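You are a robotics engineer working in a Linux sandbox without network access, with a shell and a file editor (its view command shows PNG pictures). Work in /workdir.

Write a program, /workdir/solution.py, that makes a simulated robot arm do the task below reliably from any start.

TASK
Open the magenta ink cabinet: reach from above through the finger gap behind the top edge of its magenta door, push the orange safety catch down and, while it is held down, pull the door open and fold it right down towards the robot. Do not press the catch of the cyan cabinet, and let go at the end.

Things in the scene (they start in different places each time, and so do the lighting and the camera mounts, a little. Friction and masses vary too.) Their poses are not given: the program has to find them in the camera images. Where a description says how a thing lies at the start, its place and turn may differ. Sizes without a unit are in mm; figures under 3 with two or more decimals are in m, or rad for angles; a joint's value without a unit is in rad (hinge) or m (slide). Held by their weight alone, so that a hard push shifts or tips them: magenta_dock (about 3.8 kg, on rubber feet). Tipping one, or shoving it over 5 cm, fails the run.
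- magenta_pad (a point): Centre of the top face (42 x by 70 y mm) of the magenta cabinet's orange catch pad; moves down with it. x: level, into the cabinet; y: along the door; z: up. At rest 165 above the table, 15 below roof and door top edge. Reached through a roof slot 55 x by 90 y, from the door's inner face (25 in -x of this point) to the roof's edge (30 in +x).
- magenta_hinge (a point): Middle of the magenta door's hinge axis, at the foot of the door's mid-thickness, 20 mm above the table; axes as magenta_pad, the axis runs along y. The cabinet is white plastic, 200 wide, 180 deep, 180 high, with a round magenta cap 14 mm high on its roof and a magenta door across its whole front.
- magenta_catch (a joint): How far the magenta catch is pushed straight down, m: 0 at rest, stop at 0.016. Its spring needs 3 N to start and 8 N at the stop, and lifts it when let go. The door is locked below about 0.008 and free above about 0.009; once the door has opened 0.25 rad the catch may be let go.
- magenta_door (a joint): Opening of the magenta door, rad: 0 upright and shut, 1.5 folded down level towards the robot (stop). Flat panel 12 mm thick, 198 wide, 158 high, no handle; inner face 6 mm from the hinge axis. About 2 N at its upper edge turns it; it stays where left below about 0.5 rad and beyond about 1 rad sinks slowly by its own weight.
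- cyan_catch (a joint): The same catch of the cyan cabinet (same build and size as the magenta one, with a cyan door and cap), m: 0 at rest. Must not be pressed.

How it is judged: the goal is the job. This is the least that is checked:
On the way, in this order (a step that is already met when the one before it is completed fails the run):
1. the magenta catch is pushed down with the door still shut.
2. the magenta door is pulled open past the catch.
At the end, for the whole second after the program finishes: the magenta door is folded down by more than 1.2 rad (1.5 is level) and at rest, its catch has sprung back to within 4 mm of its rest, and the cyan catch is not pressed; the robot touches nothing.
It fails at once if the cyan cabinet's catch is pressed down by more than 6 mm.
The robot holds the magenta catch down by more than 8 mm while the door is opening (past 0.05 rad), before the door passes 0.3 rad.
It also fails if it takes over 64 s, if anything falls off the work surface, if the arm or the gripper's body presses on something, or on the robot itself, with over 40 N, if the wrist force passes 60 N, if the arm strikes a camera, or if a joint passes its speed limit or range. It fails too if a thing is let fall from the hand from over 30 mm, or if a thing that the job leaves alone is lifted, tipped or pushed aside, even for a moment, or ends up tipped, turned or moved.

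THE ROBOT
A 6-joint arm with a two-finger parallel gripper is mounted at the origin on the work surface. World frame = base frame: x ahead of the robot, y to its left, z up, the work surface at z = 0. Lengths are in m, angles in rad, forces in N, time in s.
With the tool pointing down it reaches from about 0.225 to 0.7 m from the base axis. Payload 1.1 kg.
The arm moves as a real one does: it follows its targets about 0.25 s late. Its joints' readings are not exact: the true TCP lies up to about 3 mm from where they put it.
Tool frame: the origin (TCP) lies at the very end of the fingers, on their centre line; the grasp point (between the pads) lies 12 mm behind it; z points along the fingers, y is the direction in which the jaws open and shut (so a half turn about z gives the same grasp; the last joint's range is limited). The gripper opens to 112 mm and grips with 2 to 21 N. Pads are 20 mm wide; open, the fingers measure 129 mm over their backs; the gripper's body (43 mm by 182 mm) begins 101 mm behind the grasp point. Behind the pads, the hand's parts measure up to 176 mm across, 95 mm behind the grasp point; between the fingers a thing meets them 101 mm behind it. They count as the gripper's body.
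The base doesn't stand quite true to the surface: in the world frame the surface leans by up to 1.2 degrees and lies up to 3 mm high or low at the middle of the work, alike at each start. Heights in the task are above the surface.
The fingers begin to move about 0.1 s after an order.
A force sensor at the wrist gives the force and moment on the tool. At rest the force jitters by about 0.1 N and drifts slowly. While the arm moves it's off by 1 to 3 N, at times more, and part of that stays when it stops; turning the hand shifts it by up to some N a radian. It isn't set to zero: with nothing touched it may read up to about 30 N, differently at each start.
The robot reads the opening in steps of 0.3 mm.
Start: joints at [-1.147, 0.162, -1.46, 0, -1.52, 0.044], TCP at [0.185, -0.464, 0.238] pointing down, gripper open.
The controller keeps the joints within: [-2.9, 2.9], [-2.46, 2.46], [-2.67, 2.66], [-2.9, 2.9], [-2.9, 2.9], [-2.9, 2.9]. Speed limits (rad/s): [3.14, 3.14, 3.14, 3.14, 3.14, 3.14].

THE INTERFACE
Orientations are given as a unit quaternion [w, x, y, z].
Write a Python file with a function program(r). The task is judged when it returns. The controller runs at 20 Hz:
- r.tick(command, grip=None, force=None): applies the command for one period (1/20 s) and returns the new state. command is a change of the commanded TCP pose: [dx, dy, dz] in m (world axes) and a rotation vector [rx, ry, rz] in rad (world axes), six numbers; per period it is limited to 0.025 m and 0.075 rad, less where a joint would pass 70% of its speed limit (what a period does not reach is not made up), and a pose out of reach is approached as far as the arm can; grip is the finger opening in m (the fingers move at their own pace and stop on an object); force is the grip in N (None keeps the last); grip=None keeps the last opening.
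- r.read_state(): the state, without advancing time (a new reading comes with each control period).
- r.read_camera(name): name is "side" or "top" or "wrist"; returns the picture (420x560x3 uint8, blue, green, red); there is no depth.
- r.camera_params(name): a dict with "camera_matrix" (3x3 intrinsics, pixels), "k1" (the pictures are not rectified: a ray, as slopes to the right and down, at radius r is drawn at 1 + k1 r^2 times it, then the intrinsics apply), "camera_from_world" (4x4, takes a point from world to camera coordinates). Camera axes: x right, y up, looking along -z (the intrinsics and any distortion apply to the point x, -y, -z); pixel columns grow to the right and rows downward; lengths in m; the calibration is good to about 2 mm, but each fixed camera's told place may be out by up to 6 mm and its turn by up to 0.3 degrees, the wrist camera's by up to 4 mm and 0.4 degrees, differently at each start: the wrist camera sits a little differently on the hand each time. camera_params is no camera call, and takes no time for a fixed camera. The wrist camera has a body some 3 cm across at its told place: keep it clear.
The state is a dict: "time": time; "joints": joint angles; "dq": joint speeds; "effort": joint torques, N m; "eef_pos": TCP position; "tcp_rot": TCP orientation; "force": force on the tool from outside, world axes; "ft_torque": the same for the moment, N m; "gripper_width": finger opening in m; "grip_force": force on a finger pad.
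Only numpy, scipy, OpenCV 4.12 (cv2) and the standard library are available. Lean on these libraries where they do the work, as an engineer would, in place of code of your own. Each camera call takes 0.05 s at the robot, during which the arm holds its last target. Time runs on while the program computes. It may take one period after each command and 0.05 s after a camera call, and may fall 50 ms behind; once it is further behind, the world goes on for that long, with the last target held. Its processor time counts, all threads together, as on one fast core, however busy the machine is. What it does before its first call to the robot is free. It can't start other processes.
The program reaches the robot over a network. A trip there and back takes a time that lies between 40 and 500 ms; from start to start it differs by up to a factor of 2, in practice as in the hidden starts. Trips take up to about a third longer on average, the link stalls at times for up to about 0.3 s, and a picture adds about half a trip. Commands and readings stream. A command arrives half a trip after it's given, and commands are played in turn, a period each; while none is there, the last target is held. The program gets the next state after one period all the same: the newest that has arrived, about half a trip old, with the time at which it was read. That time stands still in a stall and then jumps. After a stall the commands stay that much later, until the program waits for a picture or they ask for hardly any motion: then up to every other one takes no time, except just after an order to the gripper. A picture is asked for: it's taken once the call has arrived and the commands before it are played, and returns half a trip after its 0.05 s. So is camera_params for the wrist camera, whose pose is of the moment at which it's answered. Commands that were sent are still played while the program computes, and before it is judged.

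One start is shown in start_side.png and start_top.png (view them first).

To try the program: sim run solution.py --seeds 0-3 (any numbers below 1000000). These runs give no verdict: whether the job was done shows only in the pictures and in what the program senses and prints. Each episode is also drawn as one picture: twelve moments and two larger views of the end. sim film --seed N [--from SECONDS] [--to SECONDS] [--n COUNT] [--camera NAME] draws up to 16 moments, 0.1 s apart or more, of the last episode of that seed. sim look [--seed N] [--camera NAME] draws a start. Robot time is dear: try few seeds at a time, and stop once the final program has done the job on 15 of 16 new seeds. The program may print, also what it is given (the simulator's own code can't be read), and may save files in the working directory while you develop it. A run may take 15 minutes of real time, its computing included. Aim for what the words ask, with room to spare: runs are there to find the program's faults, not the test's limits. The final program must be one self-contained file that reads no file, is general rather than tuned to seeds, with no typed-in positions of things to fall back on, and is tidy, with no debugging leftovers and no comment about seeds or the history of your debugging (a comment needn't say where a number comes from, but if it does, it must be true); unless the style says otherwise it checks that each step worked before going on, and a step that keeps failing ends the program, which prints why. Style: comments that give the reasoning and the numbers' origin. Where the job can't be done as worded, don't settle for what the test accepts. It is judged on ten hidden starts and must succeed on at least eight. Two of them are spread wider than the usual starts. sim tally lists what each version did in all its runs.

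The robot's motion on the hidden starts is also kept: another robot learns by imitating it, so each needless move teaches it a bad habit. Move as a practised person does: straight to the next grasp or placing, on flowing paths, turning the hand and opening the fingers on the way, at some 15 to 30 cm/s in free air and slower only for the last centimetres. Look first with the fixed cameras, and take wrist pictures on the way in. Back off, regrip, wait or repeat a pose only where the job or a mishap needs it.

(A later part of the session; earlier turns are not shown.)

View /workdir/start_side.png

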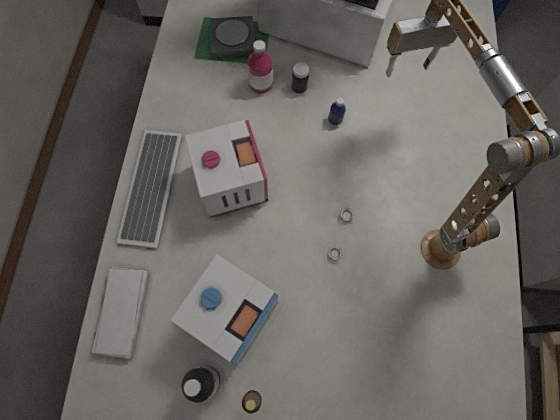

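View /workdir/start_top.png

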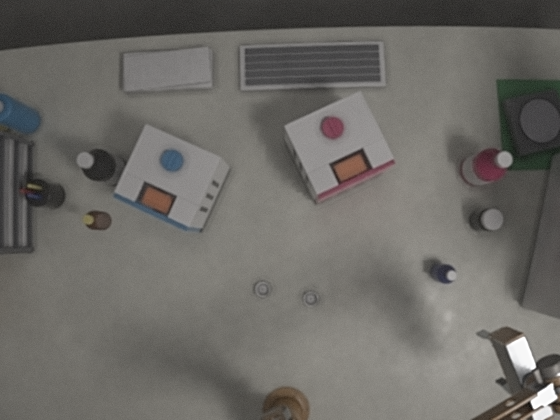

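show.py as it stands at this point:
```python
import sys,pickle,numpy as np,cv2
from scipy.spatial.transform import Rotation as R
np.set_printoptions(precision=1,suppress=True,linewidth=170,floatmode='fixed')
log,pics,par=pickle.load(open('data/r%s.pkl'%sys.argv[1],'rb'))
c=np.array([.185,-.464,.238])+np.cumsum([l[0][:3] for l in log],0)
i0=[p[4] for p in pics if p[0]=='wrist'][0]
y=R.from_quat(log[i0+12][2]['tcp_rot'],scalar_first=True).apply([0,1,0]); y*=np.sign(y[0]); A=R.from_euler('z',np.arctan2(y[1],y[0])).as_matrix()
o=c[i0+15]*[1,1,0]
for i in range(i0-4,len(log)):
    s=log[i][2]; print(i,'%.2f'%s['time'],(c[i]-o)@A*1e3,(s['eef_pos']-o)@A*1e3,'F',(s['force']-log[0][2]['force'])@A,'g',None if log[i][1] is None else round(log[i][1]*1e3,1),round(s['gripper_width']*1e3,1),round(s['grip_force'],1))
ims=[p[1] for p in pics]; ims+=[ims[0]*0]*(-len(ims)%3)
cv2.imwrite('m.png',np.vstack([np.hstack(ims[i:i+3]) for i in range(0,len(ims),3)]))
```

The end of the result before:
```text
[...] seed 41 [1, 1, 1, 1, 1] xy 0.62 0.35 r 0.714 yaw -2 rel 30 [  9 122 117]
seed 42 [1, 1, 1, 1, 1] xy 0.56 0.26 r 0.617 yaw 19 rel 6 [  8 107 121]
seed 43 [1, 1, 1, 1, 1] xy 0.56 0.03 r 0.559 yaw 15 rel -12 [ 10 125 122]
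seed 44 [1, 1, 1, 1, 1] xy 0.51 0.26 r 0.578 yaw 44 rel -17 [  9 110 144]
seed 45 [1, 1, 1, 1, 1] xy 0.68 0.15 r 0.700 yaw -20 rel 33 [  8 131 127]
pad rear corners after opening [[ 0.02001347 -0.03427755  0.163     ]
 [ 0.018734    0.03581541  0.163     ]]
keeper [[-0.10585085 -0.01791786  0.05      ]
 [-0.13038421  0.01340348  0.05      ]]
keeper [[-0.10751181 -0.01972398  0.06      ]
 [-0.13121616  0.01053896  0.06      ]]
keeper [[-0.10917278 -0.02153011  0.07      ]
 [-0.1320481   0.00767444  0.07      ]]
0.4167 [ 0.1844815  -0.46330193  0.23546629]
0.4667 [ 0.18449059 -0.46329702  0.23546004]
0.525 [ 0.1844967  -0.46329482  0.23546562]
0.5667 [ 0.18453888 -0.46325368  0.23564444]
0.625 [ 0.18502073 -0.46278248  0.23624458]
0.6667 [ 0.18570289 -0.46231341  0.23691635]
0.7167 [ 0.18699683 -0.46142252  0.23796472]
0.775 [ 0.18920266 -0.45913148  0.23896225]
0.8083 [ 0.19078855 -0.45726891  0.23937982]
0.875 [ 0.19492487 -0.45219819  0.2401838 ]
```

```bash
cd /workdir; cat > solution.py <<'E'
"""Open the magenta ink cabinet: press its catch, pull its door open, fold it down, let go.

The catch has to stay down until the door is 0.25 rad open, but a single fingertip that pulls
the door slides off the pad at about 0.12 rad. So the jaws are lined up with the cabinet's depth.
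They enter the slot shut and press the pad. Then they spread: the rear finger stays on the pad
while the front one pulls the door. Past the catch they shut again and fold the door down.

Units are m, rad, N and s. The cabinet's frame has its origin on the table under the centre of
the pad, with x into the cabinet, y along the door and z up.
"""
import itertools

import cv2
import numpy as np
from scipy.interpolate import BPoly
from scipy.spatial.transform import Rotation

# The cabinet, from the task description.
PAD_Z, ROOF_Z, CAP_Z = 0.165, 0.180, 0.194
PAD_SIZE = np.array([0.042, 0.070])
HINGE_X, HINGE_Z = -0.031, 0.020  # 25 mm from the pad to the door's inner face, 6 more to the axis
DOOR_HALF_THICKNESS, DOOR_HALF_WIDTH = 0.006, 0.099
DOOR_REACH = ROOF_Z - HINGE_Z
CATCH_STROKE, CATCH_START_FORCE, CATCH_STOP_FORCE = 0.016, 3.0, 8.0

# The cabinet, measured in camera pictures. In OpenCV's HSV the pad has a hue of about 9 and the
# magenta parts of about 171. Their saturation is 100 to 130, down to about 80 under glare.
CAP_X, CAP_DIAMETER = 0.097, 0.050
ORANGE = ((3, 55, 50), (18, 255, 255))
MAGENTA = ((158, 55, 35), (178, 255, 255))

# The robot, from the task description.
DT = 0.05
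START_TCP = np.array([0.185, -0.464, 0.238])
FINGER = 0.0085      # a fingertip's thickness: (129 over the backs - 112 opening) / 2
GRIP_FORCE = 21.0    # the most there is: the jaws must spread against pad friction and the door
REACH = 0.70         # with the tool pointing straight down
WRIST_RANGE = 2.75   # the last joint's 2.9, less a margin
TURN_RATE = 1.2      # 80% of the controller's 0.075 rad per period
TOOL_LENGTH = 0.315  # wrist centre to TCP; not given, fitted to joint and TCP readings

# The motion.
AIR_SPEED, FOLD_SPEED, LOOK_SPEED, CONTACT_SPEED = 0.28, 0.15, 0.08, 0.045
TRAVEL_Z = 0.24      # clears the caps (194 mm) and the tallest bottles (measured: about 190)
LOOK_Z = 0.21        # the wrist picture is asked for here, leaving room to correct the aim
CLEAR_Z = 0.14       # well off the folded door, with all of it in the wrist camera's view
PRESS = 0.019        # commanded depth: 14 mm for the catch, 5 for the arm's measured give
PRESSED = 0.011      # the pull may begin at this depth; the door is free from 9 mm
TAKE_UP = 0.008      # travel before the jaws spread, as the arm first gives sideways too
SPREAD = 0.045       # keeps the rear finger on the pad until the door is about 0.4 rad open
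PUSH_RADIUS = 0.142  # 18 mm inside the door's edge, and outside the keeper on its inner face
FOLD = 1.44          # 8 mm short of the stop; the door's own weight does the rest
FOLDED = 1.35        # the least door angle, as seen at the end, that counts as done
PAST_CATCH = 0.40    # from here on the shut fingers fit between door and pad
PRESS_LIMIT = 14.0   # well over the spring's 8 N: the fingers have met something rigid
PULL_LIMIT = 20.0    # spring, pad friction and door together come to about 13 N
ATTEMPTS = 3

UP = np.array([0.0, 0.0, 1.0])


class StepFailed(Exception):
    """A step did not have the effect it should have had."""


class Cabinet:
    """The cabinet's frame in the world."""

    def __init__(self, xy, yaw, z=0.0):
        self.origin = np.array([*xy, z])
        self.yaw = yaw

    def to_world(self, points):
        return self.origin + Rotation.from_euler("z", self.yaw).apply(points)


# ---------------------------------------------------------------------------------- seeing

def colour_mask(image, colour):
    return cv2.inRange(cv2.cvtColor(cv2.GaussianBlur(image, (3, 3), 0), cv2.COLOR_BGR2HSV), *colour)


def lens(camera):
    return camera["camera_matrix"], np.array([camera["k1"], 0.0, 0.0, 0.0])


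def to_plane(camera, pixels, z):
    """Where the pixels' rays meet the level plane at height z."""
    slopes = cv2.undistortPoints(np.reshape(pixels, (-1, 1, 2)).astype(float), *lens(camera))[:, 0]
    pose = np.linalg.inv(camera["camera_from_world"])
    rays = np.c_[slopes[:, 0], -slopes[:, 1], -np.ones(len(slopes))] @ pose[:3, :3].T
    return pose[:3, 3] + rays * (z - pose[2, 3]) / rays[:, 2:]


def to_pixels(camera, points):
    view = camera["camera_from_world"]
    local = (points @ view[:3, :3].T + view[:3, 3]) * [1, -1, -1]
    pixels, _ = cv2.projectPoints(local, np.zeros(3), np.zeros(3), *lens(camera))
    return pixels[:, 0].astype(np.float32)


def patch_centres(mask, camera, z, size, tolerance):
    """World xy of the patches that, laid at height z, have the given (short, long) size.

    The enclosing rectangle is used, as its centre stays put when the fingers hide a corner.
    """
    centres = []
    for outline in cv2.findContours(mask, cv2.RETR_EXTERNAL, cv2.CHAIN_APPROX_SIMPLE)[0]:
        if cv2.contourArea(outline) < 60:  # specks; even a far cap covers over 150 pixels
            continue
        centre, sides, _ = cv2.minAreaRect(to_plane(camera, outline, z)[:, :2].astype(np.float32))
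        if np.all(abs(np.sort(sides) - size) < tolerance):
            centres.append(np.array(centre))
    return centres


def sight_cabinet(image, camera):
    """The magenta cabinet in one fixed camera's picture, or None.

    It is the orange pad with a magenta cap behind it and a magenta door edge in front. That
    rules out the cyan cabinet, even when a magenta bottle stands beside it.
    """
    magenta = colour_mask(image, MAGENTA)
    pads = patch_centres(colour_mask(image, ORANGE), camera, PAD_Z, PAD_SIZE, 0.018)
    caps = patch_centres(magenta, camera, CAP_Z, CAP_DIAMETER, 0.018)
    near_magenta = cv2.dilate(magenta, np.ones((5, 5), np.uint8))
    door_edge = np.linspace([HINGE_X, -0.08, ROOF_Z], [HINGE_X, 0.08, ROOF_Z], 17)
    best, best_share = None, 0.5
    for pad, cap in itertools.product(pads, caps):
        dx, dy = cap - pad
        if abs(np.hypot(dx, dy) - CAP_X) > 0.02:
            continue
        cabinet = Cabinet(pad, np.arctan2(dy, dx))
        pixels = to_pixels(camera, cabinet.to_world(door_edge))
        share = cv2.remap(near_magenta, pixels[None], None, cv2.INTER_NEAREST).mean() / 255
        if share > best_share:
            best, best_share = cabinet, share
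    return best


def find_cabinet(r):
    """Locate the cabinet with the fixed cameras, averaging their independent mounting errors."""
    for _ in range(ATTEMPTS):
        seen = [sight_cabinet(r.read_camera(name), r.camera_params(name)) for name in ("top", "side")]
        poses = [(*c.origin[:2], c.yaw) for c in seen if c is not None]
        # Each camera may be out by some 12 mm on the table, so they must agree within 40.
        if poses and np.all(np.ptp(poses, axis=0) < [0.04, 0.04, 0.2]):
            x, y, yaw = np.mean(poses, axis=0)
            return Cabinet((x, y), yaw)
    raise StepFailed("the fixed cameras do not show the magenta cabinet")


def refine_cabinet(image, camera, cabinet):
    """Move the cabinet's frame onto the pad as the wrist camera sees it from close by."""
    for pad in patch_centres(colour_mask(image, ORANGE), camera, PAD_Z, PAD_SIZE, 0.2 * PAD_SIZE):
        if np.linalg.norm(pad - cabinet.origin[:2]) < 0.03:
            return Cabinet(pad, cabinet.yaw)
    # The slot leaves about 10 mm each way, and the press notices a miss by its force.
    print("The wrist camera does not make out the pad; keeping the earlier estimate.")
    return cabinet


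def door_angle(image, camera, cabinet):
    """The opening at which the door's outline best covers the magenta in the picture."""
    magenta = colour_mask(image, MAGENTA)
    corners = list(itertools.product((-DOOR_HALF_THICKNESS, DOOR_HALF_THICKNESS),
                                     (-DOOR_HALF_WIDTH, DOOR_HALF_WIDTH), (0.0, DOOR_REACH)))

    def fit(angle):
        door = Rotation.from_euler("y", -angle).apply(corners) + [HINGE_X, 0.0, HINGE_Z]
        outline = cv2.convexHull(np.round(to_pixels(camera, cabinet.to_world(door))).astype(np.int32))
        inside = cv2.fillConvexPoly(np.zeros_like(magenta), outline, 255)
        return cv2.countNonZero(inside & magenta) - cv2.countNonZero(inside & ~magenta)

    return max(np.arange(0.0, 1.65, 0.025), key=fit)


# ---------------------------------------------------------------------------------- moving

def bezier(*points):
    return BPoly(np.array(points)[:, None], [0, 1])(np.linspace(0, 1, 200))


def timed(path, speed, first=0.0, last=0.0, accel=0.6):
    """Resample a dense path, with rows (x, y, z, yaw, ...), to one row per control period.

    The speed ramps from `first` up to `speed` (one value, or one per row) and down to `last`.
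    """
    steps = np.linalg.norm(np.diff(path[:, :3], axis=0), axis=1) + 1e-9
    s = np.r_[0.0, np.cumsum(steps)]
    ramps = np.sqrt(np.minimum(first**2 + 2 * accel * s, last**2 + 2 * accel * (s[-1] - s)))
    v = np.minimum(speed, ramps)
    durations = np.maximum(2 * steps / (v[1:] + v[:-1]), abs(np.diff(path[:, 3])) / TURN_RATE)
    t = np.r_[0.0, np.cumsum(durations)]
    ticks = np.linspace(0.0, t[-1], int(np.ceil(t[-1] / DT)) + 1)[1:]
    return np.column_stack([np.interp(ticks, t, column) for column in path.T])


def hand_rotation(target):
    """Tool down with its x axis at the target's yaw; beyond REACH it leans out to get there."""
    x, y, _, yaw = target
    radius = np.hypot(x, y)
    lean = max(0.0, radius - REACH) / TOOL_LENGTH * np.array([y, -x, 0.0]) / radius
    return Rotation.from_rotvec(lean) * Rotation.from_euler("ZX", [yaw, np.pi])


def tcp_pose(state):
    pose = np.eye(4)
    pose[:3, :3] = Rotation.from_quat(np.roll(state["tcp_rot"], -1)).as_matrix()
    pose[:3, 3] = state["eef_pos"]
    return pose


class Arm:
    """Turns absolute targets (x, y, z, yaw) into the controller's increments."""

    def __init__(self, r):
        self.r = r
        # The wrist camera's mount is read once, at rest. On the move, camera_params would tell
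        # the pose of a later moment than the picture's.
        self.camera = r.camera_params("wrist")
        self.state = r.read_state()
        pose = tcp_pose(self.state)
        self.camera_from_tool = self.camera["camera_from_world"] @ pose
        # Increments count from the stated start, from which the first reading is a few mm off.
        start = START_TCP if np.linalg.norm(pose[:3, 3] - START_TCP) < 0.01 else pose[:3, 3]
        self.target = np.r_[start, np.arctan2(pose[1, 0], pose[0, 0])]
        self.forces = [self.state["force"]]
        self.force_zero = self.state["force"]

    @property
    def position(self):
        return self.state["eef_pos"]

    @property
    def force(self):
        return self.state["force"] - self.force_zero

    def tare(self):
        """Zero the force on the last half second, which must have been spent in free air."""
        self.force_zero = np.median(self.forces[-10:], axis=0)

    def tick(self, target, grip=0.0):
        turn = hand_rotation(target) * hand_rotation(self.target).inv()
        command = np.r_[target[:3] - self.target[:3], turn.as_rotvec()]
        self.state = self.r.tick(command, grip=grip, force=GRIP_FORCE)
        self.target = np.array(target)
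        self.forces.append(self.state["force"])

    def follow(self, targets):
        for target in targets:
            self.tick(target)

    def hold(self, seconds):
        self.follow([self.target] * round(seconds / DT))

    def rise(self, z):
        self.follow(timed(bezier(self.target, np.r_[self.target[:2], z, self.target[3]]), AIR_SPEED))

    def relax(self):
        """Stop pushing: bring the target back to where the hand is, within the step limit."""
        here = np.r_[self.position, self.target[3]]
        steps = int(np.linalg.norm(here - self.target) / 0.015) + 1
        self.follow(np.linspace(self.target, here, steps + 1)[1:])

    def look(self):
        """A wrist picture and the camera's parameters at that moment, without waiting for rest."""
        for _ in range(2):
            before = self.state
            image = self.r.read_camera("wrist")
            self.state = self.r.read_state()
            took = max(self.state["time"] - before["time"], DT)
            moved = self.position - before["eef_pos"]
            # Only if the link stalled while the hand moved is the picture's place in doubt.
            if took < 0.35 or np.linalg.norm(moved) < 0.005:
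                break
        # A picture travels more slowly than a reading: it is older by about a third of the call.
        pose = tcp_pose(self.state)
        pose[:3, 3] -= moved / 3
        return image, dict(self.camera, camera_from_world=self.camera_from_tool @ np.linalg.inv(pose))


# ---------------------------------------------------------------------------------- the job

def hand_yaw(cabinet):
    """Jaws along the cabinet's x, by the shorter turn from the start if the last joint allows."""
    yaw = cabinet.yaw - np.pi / 2
    ends = cabinet.to_world([[0.0, 0.0, 0.0], [HINGE_X - PUSH_RADIUS, 0.0, 0.0]])
    # With the tool down, the last joint stands at about the TCP's bearing less the tool's yaw.
    last_joint = np.arctan2(ends[:, 1], ends[:, 0]) - yaw
    return yaw if last_joint.max() < WRIST_RANGE else yaw + np.pi


def swing_to(arm, point, yaw):
    """One curve over the clutter that ends heading down, turning and shutting the hand on the way."""
    start = arm.target[:3]
    over = np.r_[point[:2], TRAVEL_Z + 0.04]  # a control point: the curve stays below it
    path = bezier(start, (start + over) / 2, over, over, point)
    to_go = np.linalg.norm(path - point, axis=1)
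    share = np.interp(to_go, [0.1 * to_go[0], to_go[0]], [1.0, 0.0])
    yaws = arm.target[3] + share**2 * (3 - 2 * share) * (yaw - arm.target[3])
    speed = np.interp(to_go, [0.0, 0.15], [LOOK_SPEED, AIR_SPEED])
    arm.follow(timed(np.c_[path, yaws], speed, last=LOOK_SPEED))


def press_catch(arm, cabinet):
    """Go on down through the slot and press the pad. Returns the cabinet at its felt height."""
    entry = np.r_[cabinet.to_world([0.0, 0.0, ROOF_Z]), arm.target[3]]
    # The sideways correction is made early, so that the fingers reach the roof going straight down.
    path = bezier(arm.target, arm.target - np.r_[0.005 * UP, 0], entry + np.r_[0.020 * UP, 0],
                  entry + np.r_[0.012 * UP, 0], entry)
    speed = np.linspace(LOOK_SPEED, CONTACT_SPEED, len(path))
    arm.follow(timed(path, speed, first=LOOK_SPEED, last=CONTACT_SPEED))
    arm.tare()

    # The table's lean leaves the pad's height unknown by more than the 9 to 16 mm window, so it
    # is felt. By the spring's law, the pad's rest lies at most `travel` above the fingertips. That
    # bound sinks with them in free air and stands still once they ride on the pad. The target
    # keeps within PRESS of it, so neither lag nor a stalled link drives them hard into the stop.
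    rest = np.inf
    for _ in range(round(4.0 / DT)):
        z, load = arm.position[2], arm.force[2]
        if load > PRESS_LIMIT:
            raise StepFailed("the fingers met something rigid instead of the catch")
        travel = np.interp(load, [CATCH_START_FORCE, CATCH_STOP_FORCE], [0.0, CATCH_STROKE])
        rest = min(rest, z + travel)
        if rest < PAD_Z - 0.02:  # lower than table and arm errors together can explain
            raise StepFailed("the fingers felt no catch")
        if rest - z > PRESSED:
            return Cabinet(cabinet.origin[:2], cabinet.yaw, rest - PAD_Z)
        drop = min(CONTACT_SPEED * DT, arm.target[2] - (rest - PRESS))
        arm.tick(arm.target - np.r_[max(drop, 0.0) * UP, 0])
    raise StepFailed("the catch did not go down far enough")


def door_arc(start):
    """Points (x, z) at PUSH_RADIUS, from the angle `start` to the folded door's inner face."""
    angles = np.linspace(start, FOLD - DOOR_HALF_THICKNESS / PUSH_RADIUS, 100)
    return np.c_[HINGE_X - PUSH_RADIUS * np.sin(angles), HINGE_Z + PUSH_RADIUS * np.cos(angles)]


def push_door(arm, cabinet, tips, openings, speed, first=0.0):
    """Lead the back of the front fingertip through the points (x, z), watching the force."""
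    tcp = cabinet.to_world(np.c_[tips[:, 0] + FINGER + openings / 2, np.zeros(len(tips)), tips[:, 1]])
    path = timed(np.c_[tcp, np.full(len(tcp), arm.target[3]), openings], speed, first, accel=0.4)
    # The arm follows 0.25 s late and the fingers 0.1 s, so their orders wait three periods.
    grips = np.r_[np.zeros(3), path[:, 4]]
    for target, grip in zip(path[:, :4], grips):
        arm.tick(target, grip)
        if np.linalg.norm(arm.force) > PULL_LIMIT:
            raise StepFailed("the door does not give")
    arm.hold(0.1)  # or the lagging arm would turn back short of the arc's end


def pull_and_fold(arm, cabinet):
    """From the pressed catch, in one stroke: level while the jaws spread, then down the arc."""
    z = PAD_Z - PRESS
    arc = door_arc(np.arccos((z - HINGE_Z) / PUSH_RADIUS))
    level = np.linspace([-FINGER, z], arc[0], 100, endpoint=False)
    pulled = level[0, 0] - level[:, 0]
    # The opening grows as fast as the front finger travels, so the rear one stays where it is.
    # It leaves the pad near the end of the level stretch. Early on the arc the jaws shut again,
    # or the rear finger would come down on the keeper in the middle of the door.
    openings = np.r_[np.clip(pulled - TAKE_UP, 0.0, SPREAD),
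                     np.interp(np.linspace(0, 1, len(arc)), [0.0, 0.4], [SPREAD, 0.0])]
    spread_at = TAKE_UP + SPREAD
    speed = np.r_[np.interp(pulled, [spread_at, spread_at + 0.02], [CONTACT_SPEED, FOLD_SPEED]),
                  np.full(len(arc), FOLD_SPEED)]
    push_door(arm, cabinet, np.r_[level, arc], openings, speed)


def resume_fold(arm, cabinet, angle):
    """Hook the shut fingers behind a door that was left part open, and fold it down."""
    arc = door_arc(angle - 0.2)  # some 20 mm behind its inner face
    swing_to(arm, cabinet.to_world([arc[0, 0] + FINGER, 0.0, LOOK_Z]), arm.target[3])
    arm.tare()
    tips = np.r_[np.linspace([arc[0, 0], LOOK_Z], arc[0], 50, endpoint=False), arc]
    push_door(arm, cabinet, tips, np.zeros(len(tips)), LOOK_SPEED, first=LOOK_SPEED)


def open_cabinet(r):
    """Do the job, going on after a mishap from wherever the door then stands. Returns its angle."""
    cabinet = find_cabinet(r)
    arm = Arm(r)
    yaw = hand_yaw(cabinet)
    angle = 0.0
    for attempt in range(1, ATTEMPTS + 1):
        try:
            if angle < PAST_CATCH:
                swing_to(arm, cabinet.to_world([0.0, 0.0, LOOK_Z]), yaw)
                cabinet = refine_cabinet(*arm.look(), cabinet)
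                cabinet = press_catch(arm, cabinet)
                pull_and_fold(arm, cabinet)
            else:
                resume_fold(arm, cabinet, angle)
            arm.rise(CLEAR_Z)
            arm.hold(0.25)  # the arm's lag
            angle = door_angle(*arm.look(), cabinet)
            if angle < FOLDED:
                raise StepFailed(f"the door stands at only {angle:.2f} rad")
        except StepFailed as failure:
            print(f"Attempt {attempt}: {failure}.")
            # Straight up is free from anywhere in the slot or in front of the cabinet.
            arm.relax()
            arm.rise(TRAVEL_Z)
            arm.hold(0.25)
            angle = door_angle(*arm.look(), cabinet)
        if angle >= FOLDED:
            return angle
    raise StepFailed(f"the door is still not down after {ATTEMPTS} attempts")


def program(r):
    try:
        print(f"Done: the door is folded down, seen at {open_cabinet(r):.2f} rad.")
    except StepFailed as failure:
        print(f"Stopped: {failure}.")
E
cat >> wrap_tail.py <<'E'
_cabs=[]
_pc=press_catch
def press_catch(arm,c):
    c=_pc(arm,c); _cabs.append((c,arm,len(arm.r.log))); return c
_rc=refine_cabinet
def refine_cabinet(im,cam,c):
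    n=_rc(im,cam,c); print('pad',n.origin[:2],'r %.3f yaw %.2f'%(np.hypot(*n.origin[:2]),n.yaw),'wrist shift mm',(n.origin-c.origin)[:2]*1e3); return n
_p0=_program
def _program(q):
    _p0(q)
    if not _cabs: return
    c,arm,i0=_cabs[-1]; A=Rotation.from_euler('z',c.yaw).as_matrix()
    S=[l[2] for l in q.log[i0:]]
    P=np.array([(s['eef_pos']-c.origin)@A for s in S]);W=np.array([s['gripper_width'] for s in S]);F=np.array([(s['force']-arm.force_zero)@A for s in S])
    dx=HINGE_X-(P[:,0]-W/2-FINGER);dz=P[:,2]-HINGE_Z;th=np.arctan2(dx,dz)+.006/np.hypot(dx,dz)
    k=np.argmax(th>.3);j=np.argmax(th>0); k=max(k,j+1)
    print('t %.1f z0 %.1f | door 0-0.3: depth %.1f..%.1f Fz %.1f..%.1f rear x %.0f..%.0f | maxFx %.1f maxF %.1f | th max %.2f j6 %.2f'%(arm.state['time'],c.origin[2]*1e3,(PAD_Z-P[j:k,2].max())*1e3,(PAD_Z-P[j:k,2].min())*1e3,F[j:k,2].min(),F[j:k,2].max(),(P[:k,0]+W[:k]/2).min()*1e3,(P[:k,0]+W[:k]/2).max()*1e3,F[:,0].max(),np.linalg.norm(F,axis=1).max(),th.max(),max(abs(s['joints'][5]) for s in S)))
    a=colour_mask(q.read_camera('side'),MAGENTA); w1=arm.look(); arm.hold(1.); w2=arm.look(); b=colour_mask(q.read_camera('side'),MAGENTA)
    print('after: angle',door_angle(*w1,c),door_angle(*w2,c),'wrist area',[cv2.countNonZero(colour_mask(w[0],MAGENTA)) for w in(w1,w2)],'F',arm.force)
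E
cat solution.py wrap_tail.py > dev.py; sim run dev.py --seeds 3,11,39 | tee out.txt; python3 show.py $(grep -oP 'log \K\d+' out.txt | sed -n 2p)
```

View /workdir/m.png

```text
seed 3: ran (11.36 s)
  peaks (forces smoothed over 0.04 s; joint_speed as a share of its limit): {'wrist_N': 10.8, 'joint_speed': 0.22}
  printed:
    pad [ 0.6512 -0.2363] r 0.693 yaw 0.31 wrist shift mm [-8.6447  7.9137]
    Done: the door is folded down, seen at 1.45 rad.
    t 8.4 z0 3.1 | door 0-0.3: depth 10.2..11.6 Fz 5.0..7.2 rear x -10..5 | maxFx 9.0 maxF 10.7 | th max 1.41 j6 0.94
    after: angle 1.4000000000000001 1.4000000000000001 wrist area [52568, 52319] F [-0.3111  0.1773 -0.3319]
    log 77702
seed 11: ran (12.17 s)
  peaks (forces smoothed over 0.04 s; joint_speed as a share of its limit): {'wrist_N': 9.91, 'joint_speed': 0.3}
  printed:
    pad [0.4556 0.1039] r 0.467 yaw 0.10 wrist shift mm [-6.0402  3.7451]
    Done: the door is folded down, seen at 1.55 rad.
    t 9.2 z0 -1.7 | door 0-0.3: depth 12.8..13.1 Fz 5.1..7.8 rear x -11..2 | maxFx 8.9 maxF 11.3 | th max 1.42 j6 1.83
    after: angle 1.5750000000000002 1.5250000000000001 wrist area [48761, 48636] F [-0.0729  0.6506  0.5159]
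    log 76397
seed 39: ran (11.96 s)
  peaks (forces smoothed over 0.04 s; joint_speed as a share of its limit): {'wrist_N': 9.9, 'joint_speed': 0.24}
  printed:
    pad [ 0.6324 -0.276 ] r 0.690 yaw 0.04 wrist shift mm [-10.1148   6.302 ]
    Done: the door is folded down, seen at 1.50 rad.
    t 8.8 z0 4.8 | door 0-0.3: depth 10.4..11.3 Fz 5.1..7.4 rear x -9..3 | maxFx 8.4 maxF 10.5 | th max 1.41 j6 1.15
    after: angle 1.425 1.4500000000000002 wrist area [51085, 51044] F [ 0.0287  0.1651 -0.069 ]
    log 48129
seed 3 drawn, picture: /workdir/pics/film_6_3.png
seed 11 drawn, picture: /workdir/pics/film_6_11.png
seed 39 drawn, picture: /workdir/pics/film_6_39.png
3 run
58 3.30 [  5.5  -4.5 223.1] [ -5.5 -20.7 253.6] F [-0.0  0.1 -0.3] g 0.0 0.3 0.0
59 3.35 [  5.6  -4.4 218.5] [ -2.7 -16.0 249.5] F [-0.4  0.3 -0.4] g 0.0 0.3 0.0
60 3.40 [  5.6  -4.4 214.1] [  0.2 -11.8 246.0] F [ 0.1  0.5 -0.1] g 0.0 0.3 0.0
61 3.45 [  5.6  -4.4 210.0] [  2.9  -8.8 242.1] F [0.8 0.5 0.8] g 0.0 0.3 0.0
62 3.67 [  4.8  -3.7 206.4] [  5.7  -6.8 221.3] F [-0.5  0.7  0.0] g 0.0 0.3 0.0
63 3.72 [  3.5  -2.7 203.4] [  5.7  -7.5 218.1] F [-0.1 -0.4 -0.5] g 0.0 0.3 0.0
64 3.72 [  2.4  -1.8 200.4] [  5.7  -7.5 218.1] F [-0.1 -0.4 -0.5] g 0.0 0.3 0.0
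65 3.72 [  1.5  -1.1 197.6] [  5.7  -7.5 218.1] F [-0.1 -0.4 -0.5] g 0.0 0.3 0.0
66 3.72 [  0.8  -0.6 194.8] [  5.7  -7.5 218.1] F [-0.1 -0.4 -0.5] g 0.0 0.3 0.0
67 3.72 [  0.4  -0.3 192.1] [  5.7  -7.5 218.1] F [-0.1 -0.4 -0.5] g 0.0 0.3 0.0
68 3.96 [  0.2  -0.2 189.5] [  4.1  -5.1 208.1] F [ 0.1  0.5 -0.1] g 0.0 0.3 0.0
69 4.02 [  0.1  -0.1 187.0] [  3.9  -4.5 206.5] F [0.1 0.3 0.0] g 0.0 0.3 0.0
70 4.06 [  0.0  -0.0 184.6] [  3.9  -4.2 205.7] F [-0.1  0.0  0.0] g 0.0 0.3 0.0
71 4.12 [  0.0  -0.0 182.2] [  3.7  -3.7 204.1] F [-0.4 -0.1  0.2] g 0.0 0.3 0.0
72 4.17 [  0.0   0.0 180.0] [  3.3  -3.1 202.3] F [-0.2 -0.1 -0.1] g 0.0 0.3 0.0
73 4.22 [  0.0   0.0 180.0] [  2.8  -2.6 200.1] F [-0.3  0.2  0.1] g 0.0 0.3 0.0
74 4.27 [  0.0   0.0 180.0] [  2.2  -2.1 197.8] F [-0.1  0.3 -0.3] g 0.0 0.3 0.0
75 4.32 [  0.0   0.0 178.8] [  1.8  -1.7 195.4] F [ 0.0 -0.3 -0.6] g 0.0 0.3 0.0
76 4.37 [  0.0   0.0 176.5] [  1.3  -1.3 193.1] F [ 0.4 -0.0 -0.1] g 0.0 0.3 0.0
77 4.42 [  0.0   0.0 174.3] [  1.1  -1.1 190.9] F [ 0.2  0.1 -0.1] g 0.0 0.3 0.0
78 4.47 [  0.0   0.0 172.0] [  0.8  -0.9 188.7] F [-0.0  0.4  0.1] g 0.0 0.3 0.0
79 4.52 [  0.0   0.0 169.8] [  0.6  -0.7 186.7] F [-0.0  0.3 -0.2] g 0.0 0.3 0.0
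80 4.57 [  0.0   0.0 167.7] [  0.5  -0.7 185.1] F [-0.1  0.1 -0.2] g 0.0 0.3 0.0
81 4.61 [  0.0   0.0 166.1] [  0.5  -0.6 183.9] F [-0.3  0.2 -0.1] g 0.0 0.3 0.0
82 4.66 [  0.0   0.0 164.9] [  0.5  -0.5 182.5] F [-0.1  0.1  0.1] g 0.0 0.3 0.0
83 4.72 [  0.0   0.0 163.5] [  0.5  -0.5 180.8] F [-0.0  0.1  0.0] g 0.0 0.3 0.0
84 4.77 [  0.0   0.0 161.8] [  0.5  -0.4 179.3] F [-0.3  0.4 -0.1] g 0.0 0.3 0.0
85 4.82 [  0.0   0.0 160.3] [  0.5  -0.4 177.5] F [-0.1  0.2 -0.0] g 0.0 0.3 0.0
86 4.87 [  0.0   0.0 158.5] [  0.5  -0.4 175.4] F [-0.0  0.0  0.2] g 0.0 0.3 0.0
87 4.92 [  0.0   0.0 156.4] [  0.4  -0.4 173.3] F [-0.2  0.2 -0.3] g 0.0 0.3 0.0
88 4.97 [  0.0   0.0 154.3] [  0.4  -0.4 171.2] F [ 0.0 -0.3 -0.1] g 0.0 0.3 0.0
89 5.02 [  0.0   0.0 152.2] [  0.4  -0.4 169.3] F [-0.2 -0.4 -0.1] g 0.0 0.3 0.0
90 5.07 [  0.0   0.0 150.3] [  0.4  -0.4 167.5] F [-0.5  0.2  0.1] g 0.0 0.3 0.0
91 5.12 [  0.0   0.0 148.5] [  0.4  -0.4 165.7] F [-0.5  0.2  0.2] g 0.0 0.3 0.0
92 5.17 [  0.0   0.0 146.7] [  0.4  -0.4 164.0] F [0.0 0.2 1.9] g 0.0 0.3 1.4
93 5.22 [  0.0   0.0 145.0] [  0.5  -0.4 163.2] F [-1.3 -0.1  3.1] g 0.0 0.3 1.5
94 5.27 [  0.0   0.0 145.0] [  0.5  -0.4 161.7] F [-1.3 -0.3  3.8] g 0.0 0.3 1.8
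95 5.31 [  0.0   0.0 145.0] [  0.5  -0.5 160.2] F [-1.9 -0.2  4.1] g 0.0 0.3 2.0
96 5.37 [  0.0   0.0 145.0] [  0.5  -0.5 158.0] F [-2.2 -0.2  4.8] g 0.0 0.3 2.3
97 5.42 [  0.0   0.0 145.0] [  0.5  -0.5 156.1] F [-2.4 -0.4  5.3] g 0.0 0.3 2.6
98 5.47 [  0.0   0.0 145.0] [  0.5  -0.5 154.2] F [-2.6 -0.5  5.5] g 0.0 0.3 2.9
99 5.52 [  0.0   0.0 144.3] [  0.5  -0.6 152.6] F [-2.4 -0.4  6.2] g 0.0 0.3 3.2
100 5.57 [  0.0   0.0 144.3] [  0.5  -0.6 151.3] F [-2.7 -0.7  6.5] g 0.0 0.3 3.3
101 5.62 [ -0.7   0.0 144.3] [  0.5  -0.6 150.3] F [-2.8 -0.6  6.9] g 0.0 0.3 3.5
102 5.67 [ -2.0   0.0 144.3] [  0.5  -0.6 149.6] F [-3.1 -0.7  7.2] g 0.0 0.3 3.6
103 5.72 [ -4.2   0.0 144.3] [  0.5  -0.6 149.0] F [-3.2 -1.0  7.2] g 0.0 0.3 3.7
104 5.76 [ -6.4   0.0 144.3] [  0.5  -0.6 148.7] F [-3.0 -1.1  7.4] g 0.0 0.3 3.7
105 5.82 [ -8.7   0.0 144.3] [  0.5  -0.6 148.2] F [-3.0 -0.9  7.8] g 0.0 0.3 3.8
106 5.87 [-10.9   0.0 144.3] [  0.5  -0.7 147.9] F [-2.6 -0.8  9.1] g 0.0 0.3 4.4
107 5.92 [-13.2   0.0 144.3] [  0.5  -0.7 147.9] F [-2.0 -0.5  9.5] g 0.0 0.3 4.8
108 5.97 [-15.4   0.0 144.3] [  0.4  -0.7 147.9] F [-0.8 -0.3  8.7] g 1.4 0.3 4.4
109 6.02 [-17.7   0.1 144.3] [  0.3  -0.7 148.0] F [ 0.3 -0.1  8.0] g 5.9 0.3 4.1
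110 6.07 [-19.9   0.1 144.3] [  0.2  -0.7 148.0] F [ 0.2 -0.1  8.3] g 10.4 0.3 4.0
111 6.12 [-22.2   0.1 144.3] [  0.0  -0.7 148.2] F [2.4 0.1 7.5] g 14.9 0.3 3.8
112 6.16 [-24.4   0.1 144.3] [  0.1  -0.7 148.8] F [ 4.7 -0.1  7.4] g 19.4 1.0 3.7
113 6.22 [-26.7   0.1 144.3] [ -0.3  -0.6 149.8] F [6.4 0.2 7.4] g 23.9 3.2 3.6
114 6.27 [-28.9   0.1 144.3] [ -2.1  -0.5 150.2] F [6.0 0.3 7.0] g 28.4 7.0 3.5
115 6.32 [-31.2   0.1 144.3] [ -4.2  -0.4 150.3] F [5.9 0.2 6.7] g 32.8 11.2 3.5
116 6.37 [-34.0   0.1 144.3] [ -6.2  -0.4 150.3] F [7.1 0.1 7.1] g 37.3 15.4 4.3
117 6.42 [-37.6   0.1 144.3] [ -8.2  -0.3 150.5] F [4.4 0.7 7.5] g 41.8 20.2 3.8
118 6.47 [-42.3   0.1 144.3] [-10.4  -0.3 150.5] F [5.2 0.7 6.8] g 45.0 24.6 4.2
119 6.52 [-48.4   0.2 144.3] [-12.7  -0.2 150.5] F [5.6 0.8 6.6] g 45.0 29.1 4.2
120 6.57 [-55.8   0.2 144.3] [-14.9  -0.2 150.3] F [5.9 0.6 6.1] g 45.0 33.6 4.2
121 6.62 [-63.3   0.2 144.3] [-17.3  -0.3 150.2] F [6.8 0.7 5.5] g 45.0 38.1 4.1
122 6.65 [-70.5   0.2 142.6] [-18.7  -0.3 150.3] F [8.2 0.5 5.3] g 45.0 41.0 4.2
123 6.72 [-77.4   0.2 139.9] [-23.4  -0.3 150.5] F [8.2 0.3 4.8] g 45.0 44.2 4.1
124 6.77 [-84.3   0.3 137.0] [-28.1  -0.2 150.5] F [7.8 0.5 5.3] g 45.0 44.8 4.1
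125 6.82 [-91.2   0.3 133.9] [-33.4  -0.2 150.6] F [8.0 1.2 5.2] g 41.7 44.8 4.1
126 6.87 [-97.9   0.3 130.6] [-39.1  -0.1 150.3] F [8.0 0.4 5.7] g 37.1 45.1 4.1
127 6.92 [-104.6    0.3  127.2] [-45.1   0.1 149.8] F [ 8.7 -0.2  6.6] g 32.4 45.1 4.1
128 6.97 [-111.1    0.4  123.5] [-53.1   0.1 147.9] F [ 6.8 -0.1  2.3] g 27.7 45.1 1.7
129 7.02 [-117.6    0.4  119.7] [-65.4   0.5 141.8] F [ 0.3 -0.0 -0.4] g 23.0 43.2 1.0
130 7.07 [-123.9    0.4  115.7] [-74.2   0.4 137.6] F [ 1.2  0.0 -0.7] g 18.3 40.3 0.7
131 7.10 [-129.9    0.4  111.3] [-79.2   0.4 135.4] F [ 0.6 -0.3  0.0] g 13.5 37.8 0.6
132 7.17 [-134.6    0.4  105.5] [-88.6   0.5 131.2] F [ 0.6  0.3 -0.2] g 8.7 31.7 0.5
133 7.22 [-139.1    0.4   99.4] [-95.4   0.6 128.0] F [ 1.0 -0.0 -0.2] g 3.9 27.2 0.5
134 7.26 [-143.2    0.5   93.2] [-100.9    0.6  125.2] F [1.2 0.4 0.2] g 0.0 23.0 0.4
135 7.32 [-146.9    0.5   86.7] [-108.5    0.6  120.9] F [ 0.0 -0.3  0.2] g 0.0 17.6 0.4
136 7.37 [-150.4    0.5   80.1] [-114.8    0.7  116.9] F [-0.0  0.5  0.2] g 0.0 12.8 0.5
137 7.42 [-153.5    0.5   73.2] [-121.1    0.7  112.3] F [-0.4  0.3  1.1] g 0.0 8.0 0.5
138 7.47 [-156.1    0.5   66.4] [-127.5    0.6  107.3] F [-0.4  0.3  1.1] g 0.0 3.5 0.5
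139 7.52 [-158.2    0.5   60.2] [-132.9    0.7  101.8] F [-1.2  0.3  1.1] g 0.0 1.3 0.5
140 7.57 [-159.7    0.5   55.0] [-137.4    0.7   96.0] F [-0.7  0.1  1.1] g 0.0 0.3 0.5
141 7.62 [-160.8    0.5   50.6] [-141.2    0.7   89.9] F [-0.3  0.4  0.8] g 0.0 0.3 0.4
142 7.67 [-161.5    0.5   47.2] [-144.8    0.6   83.6] F [0.0 0.7 0.8] g 0.0 0.3 0.4
143 7.72 [-162.0    0.5   44.8] [-147.9    0.6   77.3] F [-0.1  0.5  0.7] g 0.0 0.3 0.3
144 7.77 [-162.2    0.5   43.6] [-150.6    0.5   71.1] F [-0.1 -0.5  0.6] g 0.0 0.3 0.2
145 7.81 [-162.4    0.5   42.8] [-152.5    0.6   66.4] F [ 0.5 -0.1  0.2] g 0.0 0.3 0.1
146 7.87 [-162.4    0.5   42.8] [-154.7    0.6   60.9] F [-0.3 -0.1 -0.2] g 0.0 0.3 0.0
147 7.92 [-162.4    0.5   42.8] [-156.9    0.4   56.8] F [-0.4  0.1 -0.8] g 0.0 0.3 0.0
148 7.96 [-162.4    0.5   43.5] [-159.2    0.1   53.9] F [-0.3  0.7 -0.5] g 0.0 0.3 0.0
149 8.02 [-162.4    0.5   45.5] [-160.8   -0.0   50.4] F [-0.5  0.2 -0.4] g 0.0 0.3 0.0
150 8.07 [-162.4    0.5   48.8] [-161.1    0.1   48.4] F [-0.3 -0.1 -0.0] g 0.0 0.3 0.0
151 8.12 [-162.4    0.5   53.6] [-161.4    0.1   47.0] F [-0.1 -0.1  0.1] g 0.0 0.3 0.0
152 8.17 [-162.4    0.5   59.6] [-161.6    0.1   46.1] F [ 0.2 -0.0 -0.2] g 0.0 0.3 0.0
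153 8.21 [-162.4    0.5   67.0] [-161.8    0.1   45.9] F [ 0.0 -0.1 -0.1] g 0.0 0.3 0.0
154 8.27 [-162.4    0.5   75.8] [-161.8    0.2   46.0] F [ 0.2 -0.0 -0.1] g 0.0 0.3 0.0
155 8.32 [-162.4    0.5   85.8] [-162.2    0.1   46.7] F [ 0.2 -0.2 -0.2] g 0.0 0.3 0.0
156 8.36 [-162.4    0.5   96.9] [-163.0   -0.1   48.1] F [-0.2 -0.3 -0.8] g 0.0 0.3 0.0
157 8.41 [-162.4    0.5  107.0] [-164.5   -0.5   51.6] F [-0.2 -0.0 -0.4] g 0.0 0.3 0.0
158 8.46 [-162.4    0.5  115.8] [-165.1   -0.6   56.7] F [-0.1  0.1 -1.0] g 0.0 0.3 0.0
159 8.52 [-162.4    0.5  123.2] [-164.3   -0.4   64.3] F [-0.0 -0.3 -0.9] g 0.0 0.3 0.0
160 8.57 [-162.4    0.5  129.2] [-164.0   -0.3   71.9] F [ 0.0 -0.5 -0.5] g 0.0 0.3 0.0
161 8.62 [-162.4    0.5  133.9] [-163.7   -0.3   80.2] F [-0.4 -0.3  0.3] g 0.0 0.3 0.0
162 8.66 [-162.4    0.5  137.3] [-163.5   -0.2   87.3] F [0.2 0.2 0.4] g 0.0 0.3 0.0
163 8.72 [-162.4    0.5  139.3] [-163.2   -0.1   97.3] F [-0.3  0.4 -0.2] g 0.0 0.3 0.0
164 8.77 [-162.4    0.5  140.0] [-163.0   -0.1  105.3] F [-0.2  0.3  0.2] g 0.0 0.3 0.0
165 8.81 [-162.4    0.5  140.0] [-162.9   -0.0  111.4] F [-0.4 -0.2  0.6] g 0.0 0.3 0.0
166 8.87 [-162.4    0.5  140.0] [-162.9   -0.0  118.9] F [ 0.3 -0.1  0.6] g 0.0 0.3 0.0
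167 8.92 [-162.4    0.5  140.0] [-162.9   -0.0  124.2] F [-0.3 -0.4  0.4] g 0.0 0.3 0.0
168 8.97 [-162.4    0.5  140.0] [-162.8   -0.0  128.6] F [-0.3  0.1 -0.0] g 0.0 0.3 0.0
169 9.01 [-162.4    0.5  140.0] [-162.7    0.0  131.4] F [-0.2 -0.3  0.1] g 0.0 0.3 0.0
170 9.57 [-162.4    0.5  140.0] [-162.2    0.1  140.2] F [-0.3  0.1 -0.0] g 0.0 0.3 0.0
171 9.62 [-162.4    0.5  140.0] [-162.2    0.1  140.3] F [-0.2  0.1 -0.0] g 0.0 0.3 0.0
172 9.67 [-162.4    0.5  140.0] [-162.1    0.2  140.3] F [-0.1  0.1 -0.0] g 0.0 0.3 0.0
173 9.72 [-162.4    0.5  140.0] [-162.1    0.1  140.3] F [-0.1  0.3  0.1] g 0.0 0.3 0.0
174 9.77 [-162.4    0.5  140.0] [-162.1    0.2  140.4] F [-0.2  0.3  0.0] g 0.0 0.3 0.0
175 9.80 [-162.4    0.5  140.0] [-162.1    0.1  140.4] F [-0.2  0.3  0.1] g 0.0 0.3 0.0
176 9.87 [-162.4    0.5  140.0] [-162.1    0.1  140.4] F [-0.0  0.3  0.1] g 0.0 0.3 0.0
177 9.91 [-162.4    0.5  140.0] [-162.1    0.2  140.4] F [-0.1  0.2 -0.0] g 0.0 0.3 0.0
178 9.97 [-162.4    0.5  140.0] [-162.1    0.2  140.4] F [-0.3  0.3  0.2] g 0.0 0.3 0.0
179 10.02 [-162.4    0.5  140.0] [-162.1    0.2  140.4] F [-0.2  0.2 -0.0] g 0.0 0.3 0.0
180 10.06 [-162.4    0.5  140.0] [-162.1    0.2  140.5] F [-0.2  0.3 -0.0] g 0.0 0.3 0.0
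181 10.12 [-162.4    0.5  140.0] [-162.1    0.2  140.4] F [-0.2  0.3  0.1] g 0.0 0.3 0.0
182 10.17 [-162.4    0.5  140.0] [-162.1    0.2  140.5] F [-0.2  0.2  0.1] g 0.0 0.3 0.0
183 10.22 [-162.4    0.5  140.0] [-162.1    0.2  140.5] F [-0.1  0.2  0.1] g 0.0 0.3 0.0
184 10.26 [-162.4    0.5  140.0] [-162.1    0.2  140.5] F [-0.2  0.4  0.1] g 0.0 0.3 0.0
185 10.31 [-162.4    0.5  140.0] [-162.1    0.2  140.5] F [-0.2  0.4  0.1] g 0.0 0.3 0.0
186 10.37 [-162.4    0.5  140.0] [-162.1    0.1  140.5] F [-0.2  0.3 -0.2] g 0.0 0.3 0.0
187 10.42 [-162.4    0.5  140.0] [-162.0    0.2  140.5] F [-0.3  0.3  0.0] g 0.0 0.3 0.0
188 10.47 [-162.4    0.5  140.0] [-162.1    0.1  140.5] F [-0.2  0.2  0.0] g 0.0 0.3 0.0
189 10.52 [-162.4    0.5  140.0] [-162.1    0.2  140.5] F [-0.1  0.3 -0.0] g 0.0 0.3 0.0
```

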